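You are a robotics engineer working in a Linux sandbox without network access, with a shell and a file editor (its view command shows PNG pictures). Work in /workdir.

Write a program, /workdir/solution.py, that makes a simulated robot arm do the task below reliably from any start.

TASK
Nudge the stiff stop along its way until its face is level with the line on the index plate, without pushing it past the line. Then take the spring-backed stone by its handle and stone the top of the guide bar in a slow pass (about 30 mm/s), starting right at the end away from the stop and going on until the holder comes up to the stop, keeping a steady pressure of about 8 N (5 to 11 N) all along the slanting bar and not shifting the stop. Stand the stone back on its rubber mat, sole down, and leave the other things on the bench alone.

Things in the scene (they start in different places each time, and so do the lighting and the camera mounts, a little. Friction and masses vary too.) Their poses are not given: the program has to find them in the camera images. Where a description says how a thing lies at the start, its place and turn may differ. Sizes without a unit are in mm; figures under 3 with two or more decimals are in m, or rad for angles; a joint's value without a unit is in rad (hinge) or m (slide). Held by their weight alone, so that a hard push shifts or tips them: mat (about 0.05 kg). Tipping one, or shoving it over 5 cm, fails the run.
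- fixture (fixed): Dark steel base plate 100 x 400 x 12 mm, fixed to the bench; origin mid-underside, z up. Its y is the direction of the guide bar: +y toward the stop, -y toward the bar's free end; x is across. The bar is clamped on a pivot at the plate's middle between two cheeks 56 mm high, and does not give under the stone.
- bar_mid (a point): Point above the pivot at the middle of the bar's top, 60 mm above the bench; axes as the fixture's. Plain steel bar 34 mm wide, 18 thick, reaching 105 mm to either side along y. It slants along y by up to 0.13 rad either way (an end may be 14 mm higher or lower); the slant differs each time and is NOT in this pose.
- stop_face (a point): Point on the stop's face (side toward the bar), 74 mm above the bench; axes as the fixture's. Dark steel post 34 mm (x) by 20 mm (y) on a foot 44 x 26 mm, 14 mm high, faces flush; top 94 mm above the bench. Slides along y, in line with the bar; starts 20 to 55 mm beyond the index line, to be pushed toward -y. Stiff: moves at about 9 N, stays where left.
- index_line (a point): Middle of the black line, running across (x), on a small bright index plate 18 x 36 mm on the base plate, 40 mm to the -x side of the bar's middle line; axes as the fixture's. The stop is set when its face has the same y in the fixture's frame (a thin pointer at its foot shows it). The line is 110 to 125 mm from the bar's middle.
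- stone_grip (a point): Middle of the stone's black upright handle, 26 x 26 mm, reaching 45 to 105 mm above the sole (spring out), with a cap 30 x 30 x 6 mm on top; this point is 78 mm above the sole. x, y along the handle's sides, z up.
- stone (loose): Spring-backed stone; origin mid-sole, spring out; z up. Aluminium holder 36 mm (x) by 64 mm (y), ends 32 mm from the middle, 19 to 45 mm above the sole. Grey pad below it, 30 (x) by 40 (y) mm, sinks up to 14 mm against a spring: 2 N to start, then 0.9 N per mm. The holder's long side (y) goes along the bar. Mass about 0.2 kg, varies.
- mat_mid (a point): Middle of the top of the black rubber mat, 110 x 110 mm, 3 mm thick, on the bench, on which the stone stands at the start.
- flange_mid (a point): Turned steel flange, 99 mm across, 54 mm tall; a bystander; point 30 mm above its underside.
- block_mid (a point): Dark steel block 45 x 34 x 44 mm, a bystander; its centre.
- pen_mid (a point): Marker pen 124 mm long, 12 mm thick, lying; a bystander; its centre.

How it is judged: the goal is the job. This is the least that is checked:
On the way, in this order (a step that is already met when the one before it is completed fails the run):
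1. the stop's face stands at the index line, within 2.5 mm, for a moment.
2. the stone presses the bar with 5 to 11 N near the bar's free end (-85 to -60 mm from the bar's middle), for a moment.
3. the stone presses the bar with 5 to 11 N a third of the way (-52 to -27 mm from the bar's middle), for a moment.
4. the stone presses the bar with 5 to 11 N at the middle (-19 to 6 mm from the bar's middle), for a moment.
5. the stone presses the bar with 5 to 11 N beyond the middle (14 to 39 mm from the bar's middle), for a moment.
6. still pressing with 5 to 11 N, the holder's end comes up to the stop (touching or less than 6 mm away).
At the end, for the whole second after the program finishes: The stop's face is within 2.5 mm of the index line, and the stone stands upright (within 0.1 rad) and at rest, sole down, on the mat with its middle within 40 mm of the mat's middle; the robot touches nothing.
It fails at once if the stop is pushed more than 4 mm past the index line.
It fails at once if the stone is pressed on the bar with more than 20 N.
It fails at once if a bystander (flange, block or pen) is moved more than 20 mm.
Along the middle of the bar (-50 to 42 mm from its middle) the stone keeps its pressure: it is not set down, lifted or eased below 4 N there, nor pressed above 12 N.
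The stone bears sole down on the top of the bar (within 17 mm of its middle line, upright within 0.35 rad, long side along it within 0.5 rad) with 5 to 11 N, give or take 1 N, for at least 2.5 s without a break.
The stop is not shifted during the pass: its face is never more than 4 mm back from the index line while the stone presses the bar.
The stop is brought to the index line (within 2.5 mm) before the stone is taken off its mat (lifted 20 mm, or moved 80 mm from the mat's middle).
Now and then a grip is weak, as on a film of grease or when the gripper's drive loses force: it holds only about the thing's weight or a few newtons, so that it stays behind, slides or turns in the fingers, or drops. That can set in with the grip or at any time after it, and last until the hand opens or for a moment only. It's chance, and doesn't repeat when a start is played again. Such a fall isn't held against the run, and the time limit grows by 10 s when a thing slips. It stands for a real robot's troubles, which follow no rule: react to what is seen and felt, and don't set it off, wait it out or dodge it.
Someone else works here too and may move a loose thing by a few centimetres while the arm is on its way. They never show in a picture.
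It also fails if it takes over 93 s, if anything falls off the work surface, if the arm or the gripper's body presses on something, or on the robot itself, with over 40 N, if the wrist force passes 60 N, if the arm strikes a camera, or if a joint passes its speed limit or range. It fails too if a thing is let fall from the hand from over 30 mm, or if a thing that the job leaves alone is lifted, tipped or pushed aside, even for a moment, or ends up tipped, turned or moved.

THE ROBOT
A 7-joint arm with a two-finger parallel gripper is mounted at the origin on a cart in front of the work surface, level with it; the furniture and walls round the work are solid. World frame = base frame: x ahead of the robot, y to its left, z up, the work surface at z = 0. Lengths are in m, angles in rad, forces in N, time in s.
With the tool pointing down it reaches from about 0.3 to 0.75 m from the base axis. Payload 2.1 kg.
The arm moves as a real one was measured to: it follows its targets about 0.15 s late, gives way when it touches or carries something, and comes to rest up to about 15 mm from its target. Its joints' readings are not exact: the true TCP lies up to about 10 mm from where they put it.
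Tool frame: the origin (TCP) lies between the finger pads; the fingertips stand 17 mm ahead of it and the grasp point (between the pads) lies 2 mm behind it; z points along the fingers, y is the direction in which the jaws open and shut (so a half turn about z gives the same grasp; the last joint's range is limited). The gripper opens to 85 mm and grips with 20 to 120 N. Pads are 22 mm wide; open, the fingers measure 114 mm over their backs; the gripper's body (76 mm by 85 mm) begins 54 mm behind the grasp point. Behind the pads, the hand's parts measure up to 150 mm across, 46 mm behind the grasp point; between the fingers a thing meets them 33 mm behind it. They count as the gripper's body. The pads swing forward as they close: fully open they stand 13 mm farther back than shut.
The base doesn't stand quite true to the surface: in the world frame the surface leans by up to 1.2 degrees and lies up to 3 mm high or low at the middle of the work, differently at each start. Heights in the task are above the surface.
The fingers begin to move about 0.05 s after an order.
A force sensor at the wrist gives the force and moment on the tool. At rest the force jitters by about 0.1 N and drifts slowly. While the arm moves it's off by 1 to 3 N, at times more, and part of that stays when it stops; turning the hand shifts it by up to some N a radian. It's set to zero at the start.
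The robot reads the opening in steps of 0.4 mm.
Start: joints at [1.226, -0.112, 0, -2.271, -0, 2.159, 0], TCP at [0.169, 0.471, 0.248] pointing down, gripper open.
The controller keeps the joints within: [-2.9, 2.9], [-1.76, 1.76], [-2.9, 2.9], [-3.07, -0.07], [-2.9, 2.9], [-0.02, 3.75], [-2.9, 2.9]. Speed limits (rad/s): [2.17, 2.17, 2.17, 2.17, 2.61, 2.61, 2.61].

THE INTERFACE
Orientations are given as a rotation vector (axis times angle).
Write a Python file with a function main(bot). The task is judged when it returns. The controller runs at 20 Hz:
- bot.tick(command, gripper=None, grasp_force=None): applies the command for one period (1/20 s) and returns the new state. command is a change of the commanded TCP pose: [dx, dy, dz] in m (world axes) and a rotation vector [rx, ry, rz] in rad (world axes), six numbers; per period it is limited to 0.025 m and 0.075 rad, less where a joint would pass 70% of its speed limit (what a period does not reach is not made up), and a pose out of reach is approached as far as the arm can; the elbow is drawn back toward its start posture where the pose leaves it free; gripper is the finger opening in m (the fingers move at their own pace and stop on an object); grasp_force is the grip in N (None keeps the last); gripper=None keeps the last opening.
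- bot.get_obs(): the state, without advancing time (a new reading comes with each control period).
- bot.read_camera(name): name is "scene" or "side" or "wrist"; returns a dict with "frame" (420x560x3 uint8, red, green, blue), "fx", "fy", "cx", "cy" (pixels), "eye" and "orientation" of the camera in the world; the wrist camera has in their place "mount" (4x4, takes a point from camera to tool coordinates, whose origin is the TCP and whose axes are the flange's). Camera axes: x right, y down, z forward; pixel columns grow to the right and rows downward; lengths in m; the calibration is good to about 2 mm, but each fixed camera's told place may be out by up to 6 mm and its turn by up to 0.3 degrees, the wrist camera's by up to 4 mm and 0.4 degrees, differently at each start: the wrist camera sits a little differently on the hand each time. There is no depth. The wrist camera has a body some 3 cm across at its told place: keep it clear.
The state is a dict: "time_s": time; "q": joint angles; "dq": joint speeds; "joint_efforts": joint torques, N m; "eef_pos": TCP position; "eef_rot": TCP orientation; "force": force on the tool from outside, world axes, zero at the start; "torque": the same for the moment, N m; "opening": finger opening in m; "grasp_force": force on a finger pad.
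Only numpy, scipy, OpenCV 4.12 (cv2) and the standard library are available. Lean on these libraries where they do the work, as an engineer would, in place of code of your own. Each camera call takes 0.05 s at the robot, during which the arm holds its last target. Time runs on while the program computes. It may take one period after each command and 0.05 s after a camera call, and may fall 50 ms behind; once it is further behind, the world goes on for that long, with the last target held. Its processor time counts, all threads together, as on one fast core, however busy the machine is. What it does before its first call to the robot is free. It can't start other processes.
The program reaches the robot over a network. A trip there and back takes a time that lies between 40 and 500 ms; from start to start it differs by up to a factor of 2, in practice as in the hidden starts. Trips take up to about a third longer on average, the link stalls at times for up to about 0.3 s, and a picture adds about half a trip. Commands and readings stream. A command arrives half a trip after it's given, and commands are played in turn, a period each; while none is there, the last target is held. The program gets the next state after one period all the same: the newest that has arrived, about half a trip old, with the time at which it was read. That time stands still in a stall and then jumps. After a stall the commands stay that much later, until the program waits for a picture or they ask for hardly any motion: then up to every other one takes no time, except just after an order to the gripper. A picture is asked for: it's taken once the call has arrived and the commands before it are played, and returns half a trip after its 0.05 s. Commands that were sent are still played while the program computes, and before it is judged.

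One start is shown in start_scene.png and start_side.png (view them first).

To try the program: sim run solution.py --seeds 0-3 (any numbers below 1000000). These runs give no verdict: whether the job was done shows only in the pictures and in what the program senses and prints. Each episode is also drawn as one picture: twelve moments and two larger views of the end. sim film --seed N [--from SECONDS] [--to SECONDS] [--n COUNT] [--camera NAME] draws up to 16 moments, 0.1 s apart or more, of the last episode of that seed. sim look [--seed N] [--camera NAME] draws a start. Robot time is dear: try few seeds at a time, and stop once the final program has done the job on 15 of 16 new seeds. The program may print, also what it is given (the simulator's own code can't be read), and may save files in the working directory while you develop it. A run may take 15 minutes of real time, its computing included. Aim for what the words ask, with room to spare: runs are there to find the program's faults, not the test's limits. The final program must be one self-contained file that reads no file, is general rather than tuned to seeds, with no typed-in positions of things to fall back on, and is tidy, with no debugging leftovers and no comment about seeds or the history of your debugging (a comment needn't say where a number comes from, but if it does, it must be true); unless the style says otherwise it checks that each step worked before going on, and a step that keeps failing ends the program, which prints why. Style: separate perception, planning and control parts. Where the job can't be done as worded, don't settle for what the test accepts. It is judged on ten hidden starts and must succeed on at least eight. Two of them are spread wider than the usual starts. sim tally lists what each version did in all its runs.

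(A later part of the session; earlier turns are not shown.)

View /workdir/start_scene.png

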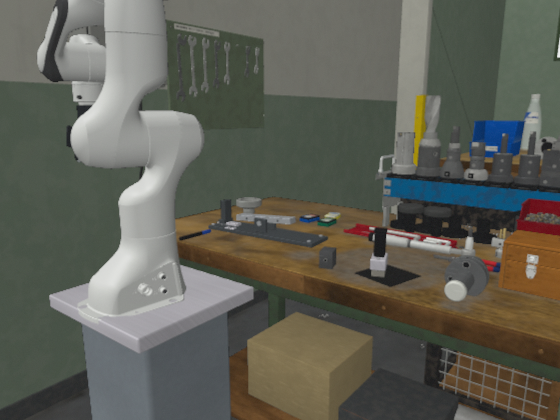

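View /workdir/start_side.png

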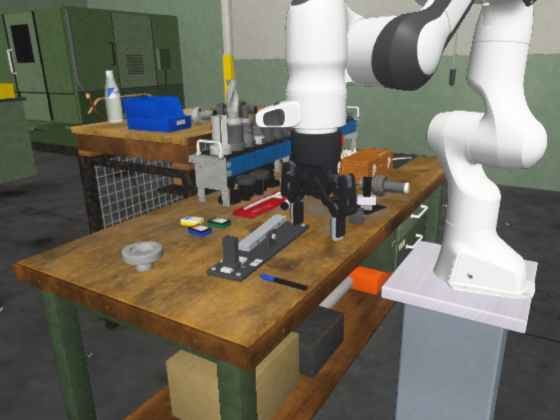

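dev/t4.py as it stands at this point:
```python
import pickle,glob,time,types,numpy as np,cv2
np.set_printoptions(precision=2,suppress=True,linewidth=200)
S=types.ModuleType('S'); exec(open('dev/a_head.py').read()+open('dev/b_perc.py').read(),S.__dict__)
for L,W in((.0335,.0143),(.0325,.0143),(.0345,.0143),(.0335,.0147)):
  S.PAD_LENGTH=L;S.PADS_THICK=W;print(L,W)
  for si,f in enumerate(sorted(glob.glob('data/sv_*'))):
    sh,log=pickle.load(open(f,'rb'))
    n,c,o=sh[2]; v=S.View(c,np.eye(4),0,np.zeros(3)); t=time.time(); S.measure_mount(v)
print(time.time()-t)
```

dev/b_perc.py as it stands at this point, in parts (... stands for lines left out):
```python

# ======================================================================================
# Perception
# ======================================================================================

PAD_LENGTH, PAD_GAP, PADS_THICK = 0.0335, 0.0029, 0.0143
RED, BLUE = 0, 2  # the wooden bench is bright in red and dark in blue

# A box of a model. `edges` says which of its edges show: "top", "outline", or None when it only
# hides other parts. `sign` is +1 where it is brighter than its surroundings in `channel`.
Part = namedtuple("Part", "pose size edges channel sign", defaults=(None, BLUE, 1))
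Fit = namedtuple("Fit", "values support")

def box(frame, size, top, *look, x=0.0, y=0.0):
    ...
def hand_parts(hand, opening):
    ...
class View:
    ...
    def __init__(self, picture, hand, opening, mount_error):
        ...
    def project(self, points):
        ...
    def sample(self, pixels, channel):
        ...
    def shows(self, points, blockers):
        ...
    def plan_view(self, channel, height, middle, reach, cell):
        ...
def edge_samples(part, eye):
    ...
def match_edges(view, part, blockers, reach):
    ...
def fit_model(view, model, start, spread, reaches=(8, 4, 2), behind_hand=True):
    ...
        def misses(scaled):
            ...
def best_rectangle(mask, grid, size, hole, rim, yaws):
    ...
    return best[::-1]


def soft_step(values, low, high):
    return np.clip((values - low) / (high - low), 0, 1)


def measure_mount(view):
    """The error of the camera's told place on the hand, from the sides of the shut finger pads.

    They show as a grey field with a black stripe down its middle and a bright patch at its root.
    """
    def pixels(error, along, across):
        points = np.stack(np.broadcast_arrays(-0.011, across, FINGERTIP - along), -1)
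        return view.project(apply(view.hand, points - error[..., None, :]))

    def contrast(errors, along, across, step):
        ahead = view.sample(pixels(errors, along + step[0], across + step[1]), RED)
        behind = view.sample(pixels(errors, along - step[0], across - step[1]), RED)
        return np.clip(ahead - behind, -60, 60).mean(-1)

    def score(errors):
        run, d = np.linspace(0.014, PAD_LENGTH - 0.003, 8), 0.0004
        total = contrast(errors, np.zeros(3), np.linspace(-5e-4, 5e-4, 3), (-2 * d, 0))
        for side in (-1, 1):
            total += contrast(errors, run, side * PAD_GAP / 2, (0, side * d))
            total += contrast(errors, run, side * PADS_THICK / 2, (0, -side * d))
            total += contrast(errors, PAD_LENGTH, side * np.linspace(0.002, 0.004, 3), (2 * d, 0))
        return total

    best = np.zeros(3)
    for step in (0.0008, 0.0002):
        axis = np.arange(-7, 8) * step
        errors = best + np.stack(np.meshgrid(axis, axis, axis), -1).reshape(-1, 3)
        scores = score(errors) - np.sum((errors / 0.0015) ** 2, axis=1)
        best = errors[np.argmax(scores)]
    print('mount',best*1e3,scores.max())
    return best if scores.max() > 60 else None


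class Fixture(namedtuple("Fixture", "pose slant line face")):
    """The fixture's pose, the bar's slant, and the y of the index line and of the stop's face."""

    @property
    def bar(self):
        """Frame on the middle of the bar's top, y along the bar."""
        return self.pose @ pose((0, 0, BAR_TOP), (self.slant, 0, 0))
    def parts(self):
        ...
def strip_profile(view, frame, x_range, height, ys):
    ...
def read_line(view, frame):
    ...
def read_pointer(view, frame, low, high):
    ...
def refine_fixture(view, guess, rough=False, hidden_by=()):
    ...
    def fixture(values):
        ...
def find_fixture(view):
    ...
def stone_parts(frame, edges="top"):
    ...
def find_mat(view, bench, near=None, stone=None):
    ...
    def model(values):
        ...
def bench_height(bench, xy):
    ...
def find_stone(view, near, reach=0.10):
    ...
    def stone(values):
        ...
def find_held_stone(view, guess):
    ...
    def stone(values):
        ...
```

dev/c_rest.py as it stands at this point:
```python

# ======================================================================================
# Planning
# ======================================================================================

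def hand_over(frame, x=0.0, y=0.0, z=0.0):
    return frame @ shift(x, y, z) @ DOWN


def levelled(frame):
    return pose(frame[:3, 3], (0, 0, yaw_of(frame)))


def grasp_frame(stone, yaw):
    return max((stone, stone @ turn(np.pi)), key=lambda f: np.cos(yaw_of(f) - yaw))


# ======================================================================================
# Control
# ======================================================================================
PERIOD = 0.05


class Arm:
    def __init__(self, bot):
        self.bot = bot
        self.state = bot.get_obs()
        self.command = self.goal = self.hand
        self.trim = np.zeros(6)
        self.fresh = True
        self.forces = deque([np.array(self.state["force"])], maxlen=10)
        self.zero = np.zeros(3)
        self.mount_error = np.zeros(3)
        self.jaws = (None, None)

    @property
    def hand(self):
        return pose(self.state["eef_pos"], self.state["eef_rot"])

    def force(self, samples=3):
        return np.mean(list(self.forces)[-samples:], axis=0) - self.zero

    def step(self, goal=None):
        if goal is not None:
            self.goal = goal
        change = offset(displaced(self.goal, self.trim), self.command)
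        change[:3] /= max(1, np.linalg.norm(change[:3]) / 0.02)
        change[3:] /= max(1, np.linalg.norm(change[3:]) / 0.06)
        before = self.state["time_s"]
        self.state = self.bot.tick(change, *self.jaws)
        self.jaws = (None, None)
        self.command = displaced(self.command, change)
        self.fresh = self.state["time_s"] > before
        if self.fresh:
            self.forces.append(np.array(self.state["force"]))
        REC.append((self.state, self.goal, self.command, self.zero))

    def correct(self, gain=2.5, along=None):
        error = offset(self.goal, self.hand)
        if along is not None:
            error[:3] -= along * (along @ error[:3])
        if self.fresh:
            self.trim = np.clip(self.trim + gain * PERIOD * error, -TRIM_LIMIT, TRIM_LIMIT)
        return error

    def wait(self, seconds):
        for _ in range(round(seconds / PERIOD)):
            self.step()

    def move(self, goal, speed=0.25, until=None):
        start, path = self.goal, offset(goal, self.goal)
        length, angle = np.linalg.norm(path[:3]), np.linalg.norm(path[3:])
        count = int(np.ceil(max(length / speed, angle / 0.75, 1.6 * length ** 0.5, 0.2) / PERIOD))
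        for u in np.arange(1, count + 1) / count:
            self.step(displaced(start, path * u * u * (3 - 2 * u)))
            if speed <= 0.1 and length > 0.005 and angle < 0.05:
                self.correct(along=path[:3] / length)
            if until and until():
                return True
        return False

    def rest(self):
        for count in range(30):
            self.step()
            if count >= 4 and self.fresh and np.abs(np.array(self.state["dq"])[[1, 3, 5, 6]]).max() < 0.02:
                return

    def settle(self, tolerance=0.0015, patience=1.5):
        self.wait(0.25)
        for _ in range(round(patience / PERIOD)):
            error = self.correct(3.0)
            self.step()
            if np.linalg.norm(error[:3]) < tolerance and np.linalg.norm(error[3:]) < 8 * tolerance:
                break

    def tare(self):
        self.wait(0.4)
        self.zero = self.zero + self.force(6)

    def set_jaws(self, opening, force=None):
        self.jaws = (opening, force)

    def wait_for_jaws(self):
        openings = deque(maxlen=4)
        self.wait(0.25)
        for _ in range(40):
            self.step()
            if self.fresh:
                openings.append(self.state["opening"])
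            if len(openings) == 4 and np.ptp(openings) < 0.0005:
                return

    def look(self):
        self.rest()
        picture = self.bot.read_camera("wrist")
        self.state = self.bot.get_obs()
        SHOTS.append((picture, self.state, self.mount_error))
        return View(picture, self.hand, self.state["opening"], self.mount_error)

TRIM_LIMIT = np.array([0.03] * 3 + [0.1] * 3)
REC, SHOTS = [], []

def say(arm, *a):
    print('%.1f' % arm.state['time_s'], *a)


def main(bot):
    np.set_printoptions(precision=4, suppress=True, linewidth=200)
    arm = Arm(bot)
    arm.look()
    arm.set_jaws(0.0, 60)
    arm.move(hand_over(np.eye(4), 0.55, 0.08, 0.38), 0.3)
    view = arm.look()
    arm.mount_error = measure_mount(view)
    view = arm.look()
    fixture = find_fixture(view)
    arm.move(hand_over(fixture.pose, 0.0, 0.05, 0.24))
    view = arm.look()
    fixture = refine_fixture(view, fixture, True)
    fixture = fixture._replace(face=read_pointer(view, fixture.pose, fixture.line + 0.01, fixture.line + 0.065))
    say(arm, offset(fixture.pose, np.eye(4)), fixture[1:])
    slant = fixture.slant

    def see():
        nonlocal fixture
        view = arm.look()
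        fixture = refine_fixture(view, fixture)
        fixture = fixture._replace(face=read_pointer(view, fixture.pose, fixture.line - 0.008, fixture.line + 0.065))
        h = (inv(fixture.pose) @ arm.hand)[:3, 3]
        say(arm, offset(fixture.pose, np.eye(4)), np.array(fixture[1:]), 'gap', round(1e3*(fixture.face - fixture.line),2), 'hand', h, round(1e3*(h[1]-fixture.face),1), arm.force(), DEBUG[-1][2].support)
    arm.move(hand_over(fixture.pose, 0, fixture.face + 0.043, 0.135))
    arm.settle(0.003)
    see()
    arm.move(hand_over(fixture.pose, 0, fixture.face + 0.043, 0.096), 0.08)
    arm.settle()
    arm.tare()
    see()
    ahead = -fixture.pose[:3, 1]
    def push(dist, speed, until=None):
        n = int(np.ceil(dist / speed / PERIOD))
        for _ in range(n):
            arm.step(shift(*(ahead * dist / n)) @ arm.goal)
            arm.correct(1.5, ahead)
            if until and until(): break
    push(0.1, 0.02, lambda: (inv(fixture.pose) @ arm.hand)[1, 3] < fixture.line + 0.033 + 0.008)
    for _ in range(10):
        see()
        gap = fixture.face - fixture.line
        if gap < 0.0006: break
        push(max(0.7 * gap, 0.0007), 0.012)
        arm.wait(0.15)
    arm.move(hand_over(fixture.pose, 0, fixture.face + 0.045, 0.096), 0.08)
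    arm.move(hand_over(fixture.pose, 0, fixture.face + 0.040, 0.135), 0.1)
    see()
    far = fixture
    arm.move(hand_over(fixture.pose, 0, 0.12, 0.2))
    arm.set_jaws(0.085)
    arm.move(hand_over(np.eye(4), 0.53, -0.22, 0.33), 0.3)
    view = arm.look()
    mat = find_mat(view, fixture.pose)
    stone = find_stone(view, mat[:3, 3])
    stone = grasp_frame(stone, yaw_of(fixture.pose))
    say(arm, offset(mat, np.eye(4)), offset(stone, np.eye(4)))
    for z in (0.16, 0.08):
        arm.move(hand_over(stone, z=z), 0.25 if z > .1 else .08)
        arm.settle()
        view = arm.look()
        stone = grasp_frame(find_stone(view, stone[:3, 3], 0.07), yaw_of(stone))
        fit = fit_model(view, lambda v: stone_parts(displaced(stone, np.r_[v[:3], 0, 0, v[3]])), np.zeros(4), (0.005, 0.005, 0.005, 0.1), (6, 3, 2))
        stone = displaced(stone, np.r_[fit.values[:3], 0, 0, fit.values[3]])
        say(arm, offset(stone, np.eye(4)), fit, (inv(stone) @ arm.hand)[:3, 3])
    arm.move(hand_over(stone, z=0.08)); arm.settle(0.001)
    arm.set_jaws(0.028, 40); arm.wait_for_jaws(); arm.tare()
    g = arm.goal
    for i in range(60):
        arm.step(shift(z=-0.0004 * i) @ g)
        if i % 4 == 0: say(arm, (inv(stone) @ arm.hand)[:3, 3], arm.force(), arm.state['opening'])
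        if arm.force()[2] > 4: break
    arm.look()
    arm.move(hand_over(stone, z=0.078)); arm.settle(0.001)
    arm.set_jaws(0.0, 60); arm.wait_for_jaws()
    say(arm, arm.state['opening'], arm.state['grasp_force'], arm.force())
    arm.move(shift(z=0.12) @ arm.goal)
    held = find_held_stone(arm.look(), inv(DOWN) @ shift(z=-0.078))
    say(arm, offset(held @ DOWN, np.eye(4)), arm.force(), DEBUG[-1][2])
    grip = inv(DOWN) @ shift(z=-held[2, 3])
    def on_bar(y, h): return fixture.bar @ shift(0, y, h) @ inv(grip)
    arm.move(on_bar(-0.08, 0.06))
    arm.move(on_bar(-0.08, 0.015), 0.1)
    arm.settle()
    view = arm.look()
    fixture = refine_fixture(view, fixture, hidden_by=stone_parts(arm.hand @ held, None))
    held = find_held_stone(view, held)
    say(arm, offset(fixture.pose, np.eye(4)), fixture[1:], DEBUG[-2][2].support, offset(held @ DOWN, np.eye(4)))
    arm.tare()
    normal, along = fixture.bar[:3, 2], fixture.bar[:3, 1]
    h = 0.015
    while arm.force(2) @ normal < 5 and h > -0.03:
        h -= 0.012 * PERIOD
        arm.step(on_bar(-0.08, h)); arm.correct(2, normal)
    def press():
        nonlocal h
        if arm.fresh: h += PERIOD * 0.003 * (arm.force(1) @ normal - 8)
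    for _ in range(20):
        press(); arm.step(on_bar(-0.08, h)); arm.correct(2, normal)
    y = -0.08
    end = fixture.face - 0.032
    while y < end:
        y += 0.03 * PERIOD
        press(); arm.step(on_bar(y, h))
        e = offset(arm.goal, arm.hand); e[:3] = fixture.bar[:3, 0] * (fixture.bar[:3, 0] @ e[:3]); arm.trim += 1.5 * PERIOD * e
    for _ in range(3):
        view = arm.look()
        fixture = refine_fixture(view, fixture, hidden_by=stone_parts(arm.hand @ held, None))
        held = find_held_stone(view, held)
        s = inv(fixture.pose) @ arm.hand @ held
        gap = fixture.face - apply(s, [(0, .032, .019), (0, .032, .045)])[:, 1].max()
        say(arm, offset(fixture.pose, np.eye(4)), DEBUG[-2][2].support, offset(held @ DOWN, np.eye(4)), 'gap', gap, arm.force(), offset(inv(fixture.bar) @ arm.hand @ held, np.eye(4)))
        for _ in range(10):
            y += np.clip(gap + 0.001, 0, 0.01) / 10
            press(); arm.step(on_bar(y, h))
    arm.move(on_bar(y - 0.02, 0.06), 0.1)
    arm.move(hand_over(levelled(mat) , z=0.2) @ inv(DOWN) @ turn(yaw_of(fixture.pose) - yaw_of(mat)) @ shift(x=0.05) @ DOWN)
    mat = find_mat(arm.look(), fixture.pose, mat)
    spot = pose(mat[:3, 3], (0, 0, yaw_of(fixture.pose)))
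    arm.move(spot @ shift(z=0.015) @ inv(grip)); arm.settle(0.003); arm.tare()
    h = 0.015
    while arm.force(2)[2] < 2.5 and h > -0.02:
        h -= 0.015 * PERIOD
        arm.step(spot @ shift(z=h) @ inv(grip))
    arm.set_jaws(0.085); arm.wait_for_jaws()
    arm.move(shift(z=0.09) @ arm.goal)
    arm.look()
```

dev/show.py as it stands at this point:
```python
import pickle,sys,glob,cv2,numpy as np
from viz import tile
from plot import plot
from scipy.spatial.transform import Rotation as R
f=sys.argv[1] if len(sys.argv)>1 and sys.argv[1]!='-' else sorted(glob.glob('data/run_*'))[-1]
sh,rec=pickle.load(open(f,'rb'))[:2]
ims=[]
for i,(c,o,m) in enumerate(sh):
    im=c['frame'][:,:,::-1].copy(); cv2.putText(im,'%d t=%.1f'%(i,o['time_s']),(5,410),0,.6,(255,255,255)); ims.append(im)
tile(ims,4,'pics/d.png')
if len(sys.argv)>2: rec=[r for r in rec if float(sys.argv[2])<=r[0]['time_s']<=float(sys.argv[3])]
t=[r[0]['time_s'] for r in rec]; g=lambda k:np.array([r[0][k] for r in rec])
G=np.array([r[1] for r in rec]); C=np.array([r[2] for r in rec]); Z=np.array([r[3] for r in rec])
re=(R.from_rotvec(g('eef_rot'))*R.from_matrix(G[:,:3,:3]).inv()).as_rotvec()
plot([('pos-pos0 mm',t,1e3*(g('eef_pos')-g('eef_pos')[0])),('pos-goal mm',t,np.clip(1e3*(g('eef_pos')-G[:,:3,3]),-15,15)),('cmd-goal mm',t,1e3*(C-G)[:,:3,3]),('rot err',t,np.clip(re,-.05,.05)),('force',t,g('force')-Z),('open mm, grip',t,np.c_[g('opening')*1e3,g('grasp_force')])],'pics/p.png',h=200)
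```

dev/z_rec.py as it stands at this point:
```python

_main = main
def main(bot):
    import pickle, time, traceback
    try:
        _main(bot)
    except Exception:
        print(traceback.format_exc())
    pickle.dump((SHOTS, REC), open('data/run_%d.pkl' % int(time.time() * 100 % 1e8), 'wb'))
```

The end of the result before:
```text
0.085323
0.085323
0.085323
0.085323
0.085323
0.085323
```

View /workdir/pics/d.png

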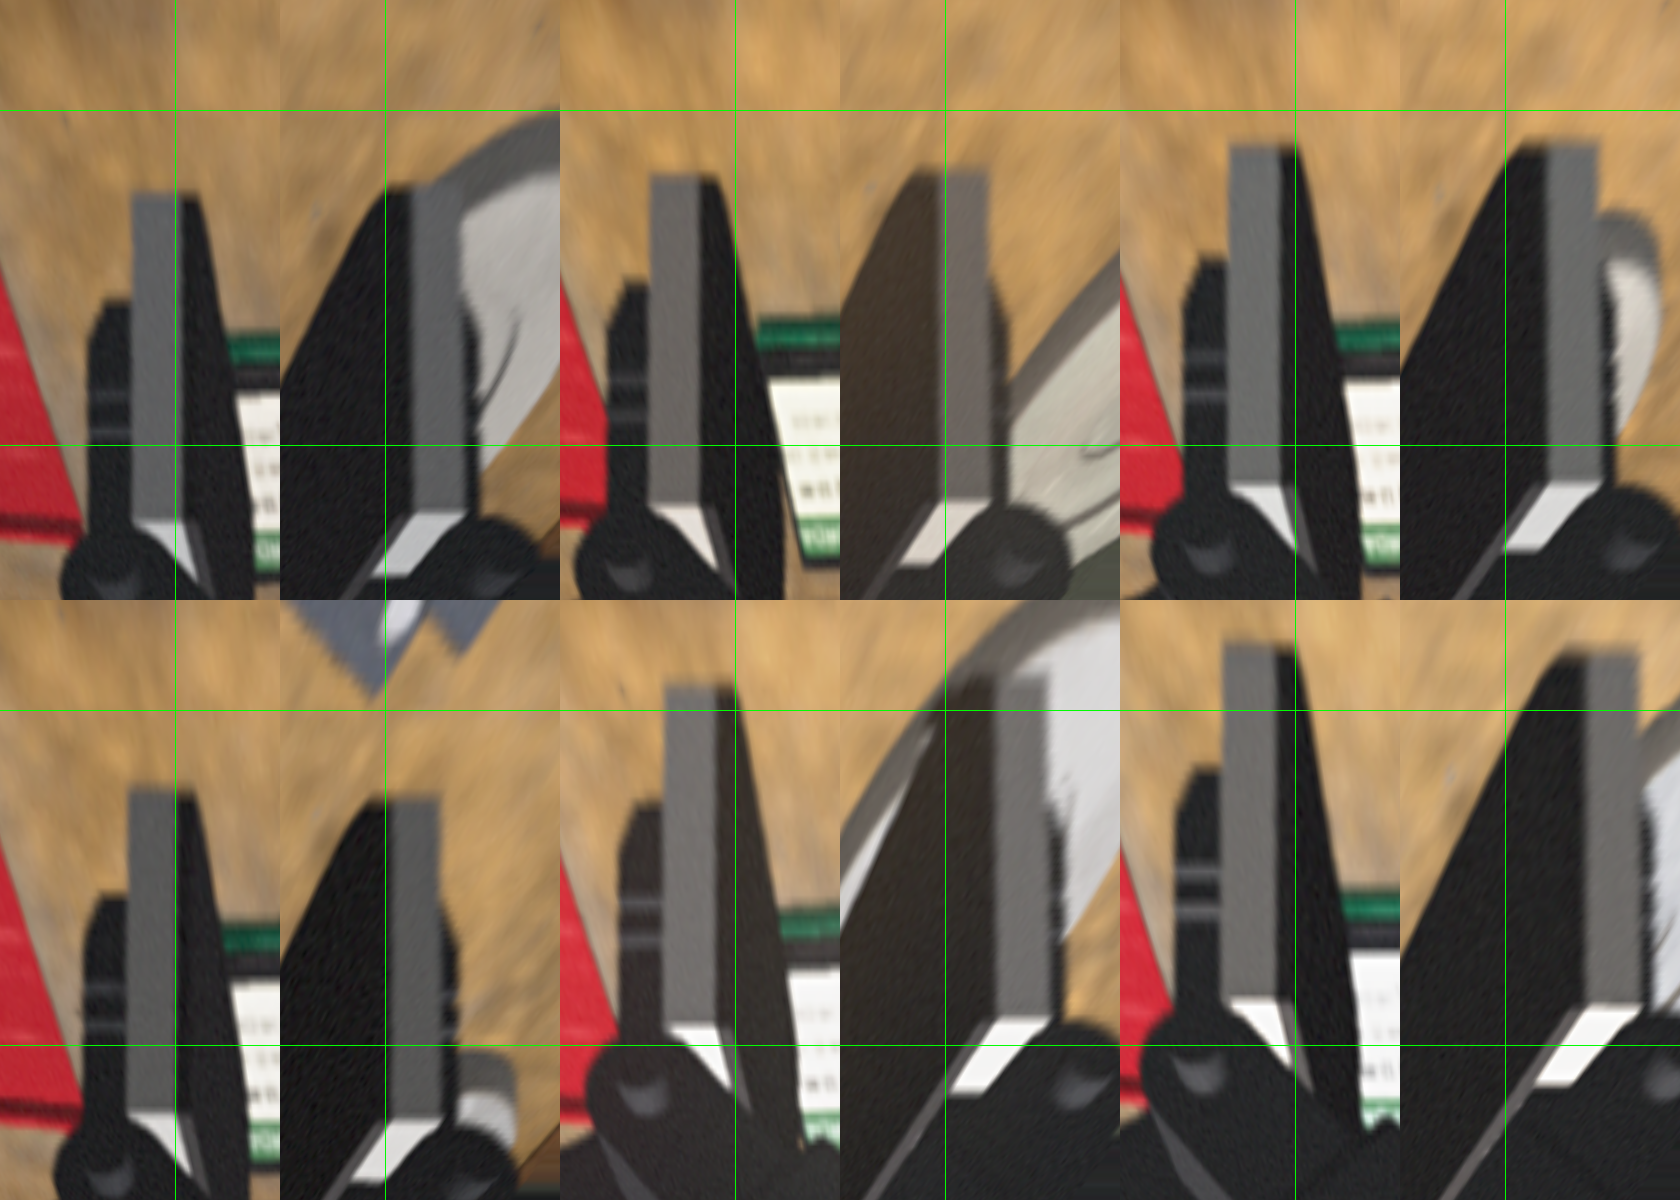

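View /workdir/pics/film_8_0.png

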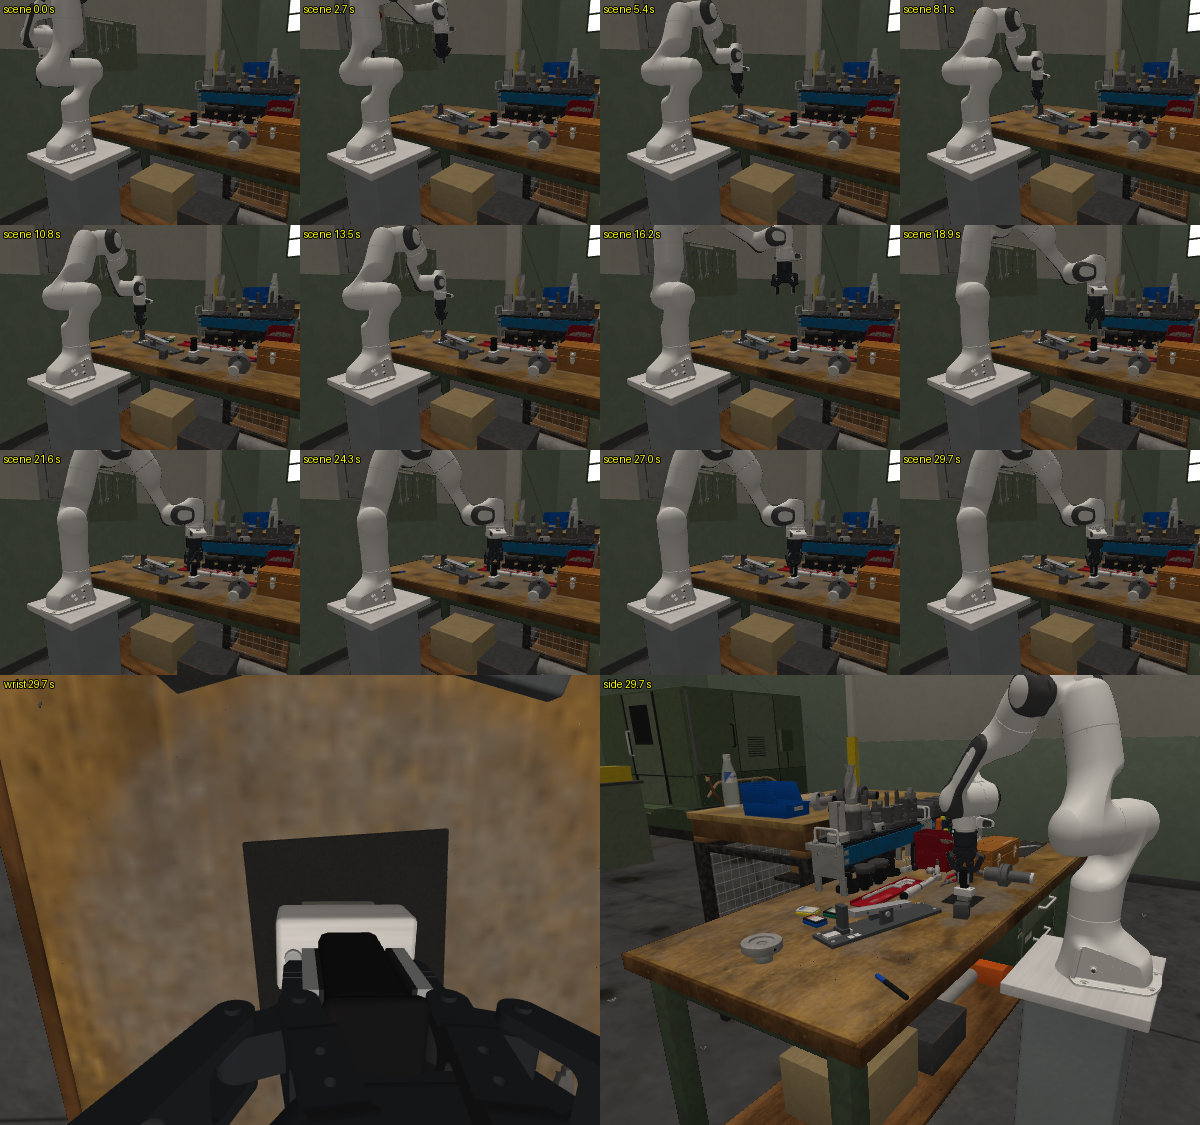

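```bash
cd /workdir; python3 - <<'E'
s=open('dev/b_perc.py').read()
a=s.index('def measure_mount'); b=s.index('class Fixture')
s=s[:a]+'''def measure_mount(view):
    """The error of the camera's told place on the hand, from the fully open fingers, or None.

    The side of each finger pad shows as a grey strip between its black facing and its bright root.
    """
    def contrast(errors, y, z, towards):
        points = np.stack(np.broadcast_arrays(-0.011, y, z), -1) - errors[:, None]
        bright, dark = (view.sample(view.project(apply(view.hand, points + sign * np.array(towards))), RED)
                        for sign in (1, -1))
        return np.mean(np.tanh((bright - dark) / 60), axis=1)

    best = np.zeros(3)
    for step in (0.0008, 0.0002):
        axis = np.arange(-7, 8) * step
        errors = best + np.stack(np.meshgrid(axis, axis, axis), -1).reshape(-1, 3)
        scores = sum(contrast(errors, side * OPEN_PAD_Y, OPEN_PAD_ROOT + np.linspace(0.002, 0.016, 6), (0, side * 4e-4, 0))
                     + contrast(errors, side * (OPEN_PAD_Y + np.linspace(0.0006, 0.003, 4)), OPEN_PAD_ROOT, (0, 0, -8e-4))
                     for side in (-1, 1))
        best = errors[np.argmax(scores)]
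    print('mount',best*1e3,scores.max())
    return best if scores.max() > 1.2 else None


'''+s[b:]
s=s.replace("PAD_LENGTH, PAD_GAP, PADS_THICK = 0.0335, 0.0029, 0.0143\n","OPEN_PAD_Y, OPEN_PAD_ROOT = 0.0441, -0.0295\n")
open('dev/b_perc.py','w').write(s)
E
cat > dev/t4.py <<'E'
import pickle,glob,time,types,numpy as np,cv2
np.set_printoptions(precision=2,suppress=True,linewidth=200)
S=types.ModuleType('S'); exec(open('dev/a_head.py').read()+open('dev/b_perc.py').read(),S.__dict__)
for si,f in enumerate(sorted(glob.glob('data/sv_*'))):
    sh,log=pickle.load(open(f,'rb'))
    for k in (0,1):
        n,c,o=sh[k]; v=S.View(c,np.eye(4),0,np.zeros(3)); t=time.time(); S.measure_mount(v)
print(time.time()-t)
E
python3 dev/t4.py
```

```text
mount [-0.8  2.   6. ] 2.925393
mount [-0.8  2.   6. ] 3.0331144
mount [-0.2 -2.   5.4] 3.068383
mount [-0.2 -2.   5.4] 3.1279736
mount [1.6 0.8 6.4] 3.2019305
mount [1.6 0.8 6.4] 3.2463102
mount [-1.8  1.   4.2] 2.9955354
mount [-1.8  1.   4.2] 3.0542684
mount [2.4 0.6 2. ] 3.0989513
mount [2.4 0.6 2. ] 3.1154194
mount [4.  1.4 3. ] 3.2439816
mount [4.  1.4 3. ] 3.3202472
0.07778310775756836
```

```bash
cd /workdir; sed -i 's/OPEN_PAD_ROOT = 0.0441, -0.0295/OPEN_PAD_ROOT = 0.0441, -0.0335/' dev/b_perc.py
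python3 - <<'E'
s=open('dev/c_rest.py').read()
s=s.replace("""    arm.look()
    arm.set_jaws(0.0, 60)""","""    arm.mount_error = measure_mount(arm.look())
    arm.set_jaws(0.0, 60)""").replace("""    arm.mount_error = measure_mount(view)
    view = arm.look()
""","")
s=s.replace("fixture.line + 0.033 + 0.008","fixture.line + 0.035 + 0.012").replace("arm.correct(1.5, ahead)","arm.correct(0.7, ahead)")
s=s.replace("(0.16, 0.08)","(0.16, 0.086)").replace("arm.move(hand_over(stone, z=0.08)); arm.settle(0.001)","arm.move(hand_over(stone, z=0.086)); arm.settle(0.001)").replace("0.028, 40","0.027, 25")
s=s.replace("arm.force()[2] > 4: break","arm.force()[2] > 2.5: break").replace("i % 4 == 0","i % 3 == 0")
s=s.replace("""    arm.move(hand_over(stone, z=0.078)); arm.settle(0.001)
    arm.set_jaws(0.0, 60)""","""    arm.move(hand_over(stone, z=(inv(stone) @ arm.hand)[2, 3] + 0.006)); arm.settle(0.001)
    arm.set_jaws(0.0, 30)""")
s=s.replace("        REC.append((self.state, self.goal, self.command, self.zero))\n","").replace("        SHOTS.append((picture, self.state, self.mount_error))\n","").replace("REC, SHOTS = [], []\n","")
s=s.replace("fixture = refine_fixture(view, fixture)\n","fixture = refine_fixture(view, fixture)._replace(slant=slant)\n")
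open('dev/c_rest.py','w').write(s)
s=open('dev/show.py').read()
s=s.replace("sh,rec=pickle.load(open(f,'rb'))[:2]","from load import load\nsh,rec=load(f)")
open('dev/show.py','w').write(s)
E
cat > dev/load.py <<'E'
import pickle
def load(f):
    sh,rec=[],[]
    with open(f,'rb') as h:
        while True:
            try: k,v=pickle.load(h)
            except Exception: break
            (sh if k=='shot' else rec).append(v)
    return sh,rec
E
cat > dev/z_rec.py <<'E'

import pickle as _pk, time as _tm
_name = 'data/run_%d.pkl' % int(_tm.time() * 100 % 1e8)
_file = open(_name, 'wb', buffering=0)
_step, _View = Arm.step, View.__init__
_arms = []
def _s(self, *a, **k):
    r = _step(self, *a, **k); _arms[:] = [self]
    _file.write(_pk.dumps(('rec', (self.state, self.goal, self.command, self.zero)))); return r
def _v(self, picture, hand, opening, err):
    _View(self, picture, hand, opening, err)
    _file.write(_pk.dumps(('shot', (picture, _arms[0].state, err))))
Arm.step, View.__init__ = _s, _v
_main = main
def main(bot):
    np.set_printoptions(precision=4, suppress=True, linewidth=200)
    print(_name)
    _main(bot)
E
cat dev/a_head.py dev/b_perc.py dev/c_rest.py dev/z_rec.py > dev/v1.py; sim run dev/v1.py --seeds 0;  python3 dev/show.py - 5 70
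```

View /workdir/pics/d.png

View /workdir/pics/p.png

```text
seed 0: ran (57.88 s, 0.45 s of it while the program computed)
  peaks (forces smoothed over 0.04 s; joint_speed as a share of its limit): {'wrist_N': 9.9, 'joint_speed': 0.37}
  printed:
    data/run_21681814.pkl
    mount [-0.8  2.   1.8] 3.32157
    fixture score 0.6999934315681458
    4.2 [ 0.5803  0.0029  0.0054  0.0134 -0.0168 -0.2979] (np.float64(0.08460702981892759), np.float64(0.12544271879045876), np.float64(0.16753088605686192))
    5.9 [ 0.5796  0.0075  0.0045  0.0366 -0.0193 -0.2955] [0.0846 0.1243 0.1654] gap 41.09 hand [0.0043 0.2093 0.1307] 43.9 [ 3.9654 -5.5531 -0.0647] [0.9103 1.     0.9815]
    7.7 [ 0.579   0.0077  0.005   0.0337 -0.0204 -0.2958] [0.0846 0.1243 0.1654] gap 41.06 hand [0.0016 0.2103 0.0959] 44.9 [ 0.2264 -0.0509 -0.0953] [0.9016 1.     0.9815]
    11.2 [ 0.5788  0.0058  0.0054  0.0238 -0.0179 -0.2949] [0.0846 0.1249 0.1335] gap 8.54 hand [0.0019 0.1675 0.0975] 34.1 [ 5.5772  7.985  -2.023 ] [0.9434 1.     1.    ]
    12.3 [ 0.5787  0.0058  0.0054  0.0229 -0.0172 -0.295 ] [0.0846 0.125  0.1274] gap 2.46 hand [0.0018 0.1614 0.0977] 34.0 [ 6.0349  7.6313 -1.9482] [0.9403 1.     0.9815]
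    12.9 [ 0.5787  0.0058  0.0054  0.0225 -0.0172 -0.2951] [0.0846 0.125  0.1256] gap 0.56 hand [0.0018 0.1596 0.0977] 34.0 [ 6.0761  7.893  -1.7727] [0.9403 1.     1.    ]
    14.2 [ 0.5793  0.0062  0.005   0.0301 -0.0162 -0.2948] [0.0846 0.1249 0.1254] gap 0.51 hand [0.0024 0.1672 0.1358] 41.7 [-0.164  -0.1397  0.8747] [0.9873 1.     1.    ]
    mat score 0.8726066946983337
    stone score 0.7672964930534363
    16.3 [ 0.4701 -0.3207  0.0046  0.      0.      0.0207] [ 0.4628 -0.3159  0.0022 -0.     -0.     -1.6153]
    stone score 0.7777275443077087
    20.7 [ 0.4588 -0.3105  0.003  -0.     -0.     -1.6183] Fit(values=array([ 0.    ,  0.    ,  0.0002, -0.0006]), support=array([0.8421])) [0.0046 0.0071 0.1597]
    stone score 0.5274785161018372
    23.3 [ 0.4586 -0.3133  0.0034 -0.     -0.     -1.6155] Fit(values=array([-0.    ,  0.0001,  0.0001, -0.002 ]), support=array([1.])) [-0.0024  0.0006  0.0854]
    25.7 [0.0003 0.0001 0.0861] [ 0.0465 -0.1062 -0.0116] 0.027132
    25.8 [0.0003 0.0002 0.0861] [-0.0549 -0.0634  0.1467] 0.027132
    26.0 [0.0003 0.0002 0.0861] [-0.085  -0.0518  0.1644] 0.027132
    26.1 [0.0002 0.     0.0858] [ 0.0166 -0.1905  0.4424] 0.027132
    26.3 [ 0.0001 -0.0005  0.0847] [ 0.0404 -0.3466 -0.1091] 0.027132
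    26.4 [-0.     -0.0006  0.0839] [ 0.9764 -1.1181  0.1849] 0.027132
    26.6 [-0.0001 -0.0006  0.0837] [ 1.0542 -1.0087  0.6554] 0.027132
    26.7 [-0.0001 -0.0006  0.083 ] [ 0.9937 -1.117   1.0542] 0.027132
    26.9 [-0.0002 -0.0005  0.0822] [ 0.9067 -1.28    1.4742] 0.027132
    26.9 [-0.0002 -0.0005  0.082 ] [ 0.8507 -1.0572  1.6784] 0.027132
    27.2 [-0.0002 -0.0005  0.081 ] [ 0.9698 -0.9654  1.9081] 0.027132
    27.3 [-0.0002 -0.0005  0.0809] [ 0.9964 -0.7405  2.3477] 0.027132
    30.4 0.026061 28.0642119795084 [ 1.5415 -0.5714 -0.4156]
    31.8 [ 0.0007 -0.0003  0.0868 -0.0001  0.0068 -0.0044] [ 0.4655 -0.2638 -2.7005] Fit(values=array([ 0.0002,  0.0003, -0.0088, -0.0001, -0.0068,  0.0044]), support=array([1.]))
    35.6 [ 0.5788  0.0017  0.0026  0.0038 -0.0122 -0.2972] (np.float64(0.08601284929696065), np.float64(0.12688016821099282), np.float64(0.12544997531243127)) [0.9897 1.     0.9231] [ 0.0016 -0.0005  0.0877  0.0007  0.0153 -0.0048]
    45.9 [ 0.579   0.0042  0.0053  0.0154 -0.0173 -0.296 ] [1.     0.9855 0.9815] [ 0.0019 -0.0008  0.0886 -0.0003  0.0174 -0.0047] gap 0.0021621255488539215 [-0.8863 -2.2373  8.0575] [ 0.0024  0.0922 -0.0107 -0.012  -0.0122  0.0038]
    46.8 [ 0.5792  0.0044  0.0049  0.0163 -0.0162 -0.296 ] [0.9892 0.9857 0.9815] [ 0.002  -0.0007  0.0885 -0.0017  0.0192 -0.0039] gap -0.00030514988545082833 [-0.612  -2.3177  7.3737] [ 0.003   0.0948 -0.009  -0.0135 -0.0177  0.0069]
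    47.8 [ 0.5791  0.0044  0.005   0.0159 -0.0158 -0.296 ] [1.     0.9857 0.9815] [ 0.0021 -0.0006  0.0884 -0.003   0.0211 -0.0031] gap -0.0007106494613932646 [-0.1294 -2.4317  7.0444] [ 0.003   0.0952 -0.0091 -0.0149 -0.0198  0.007 ]
    mat score 0.929280698299408
seed 0 drawn, picture: /workdir/pics/film_9_0.png
1 run
```

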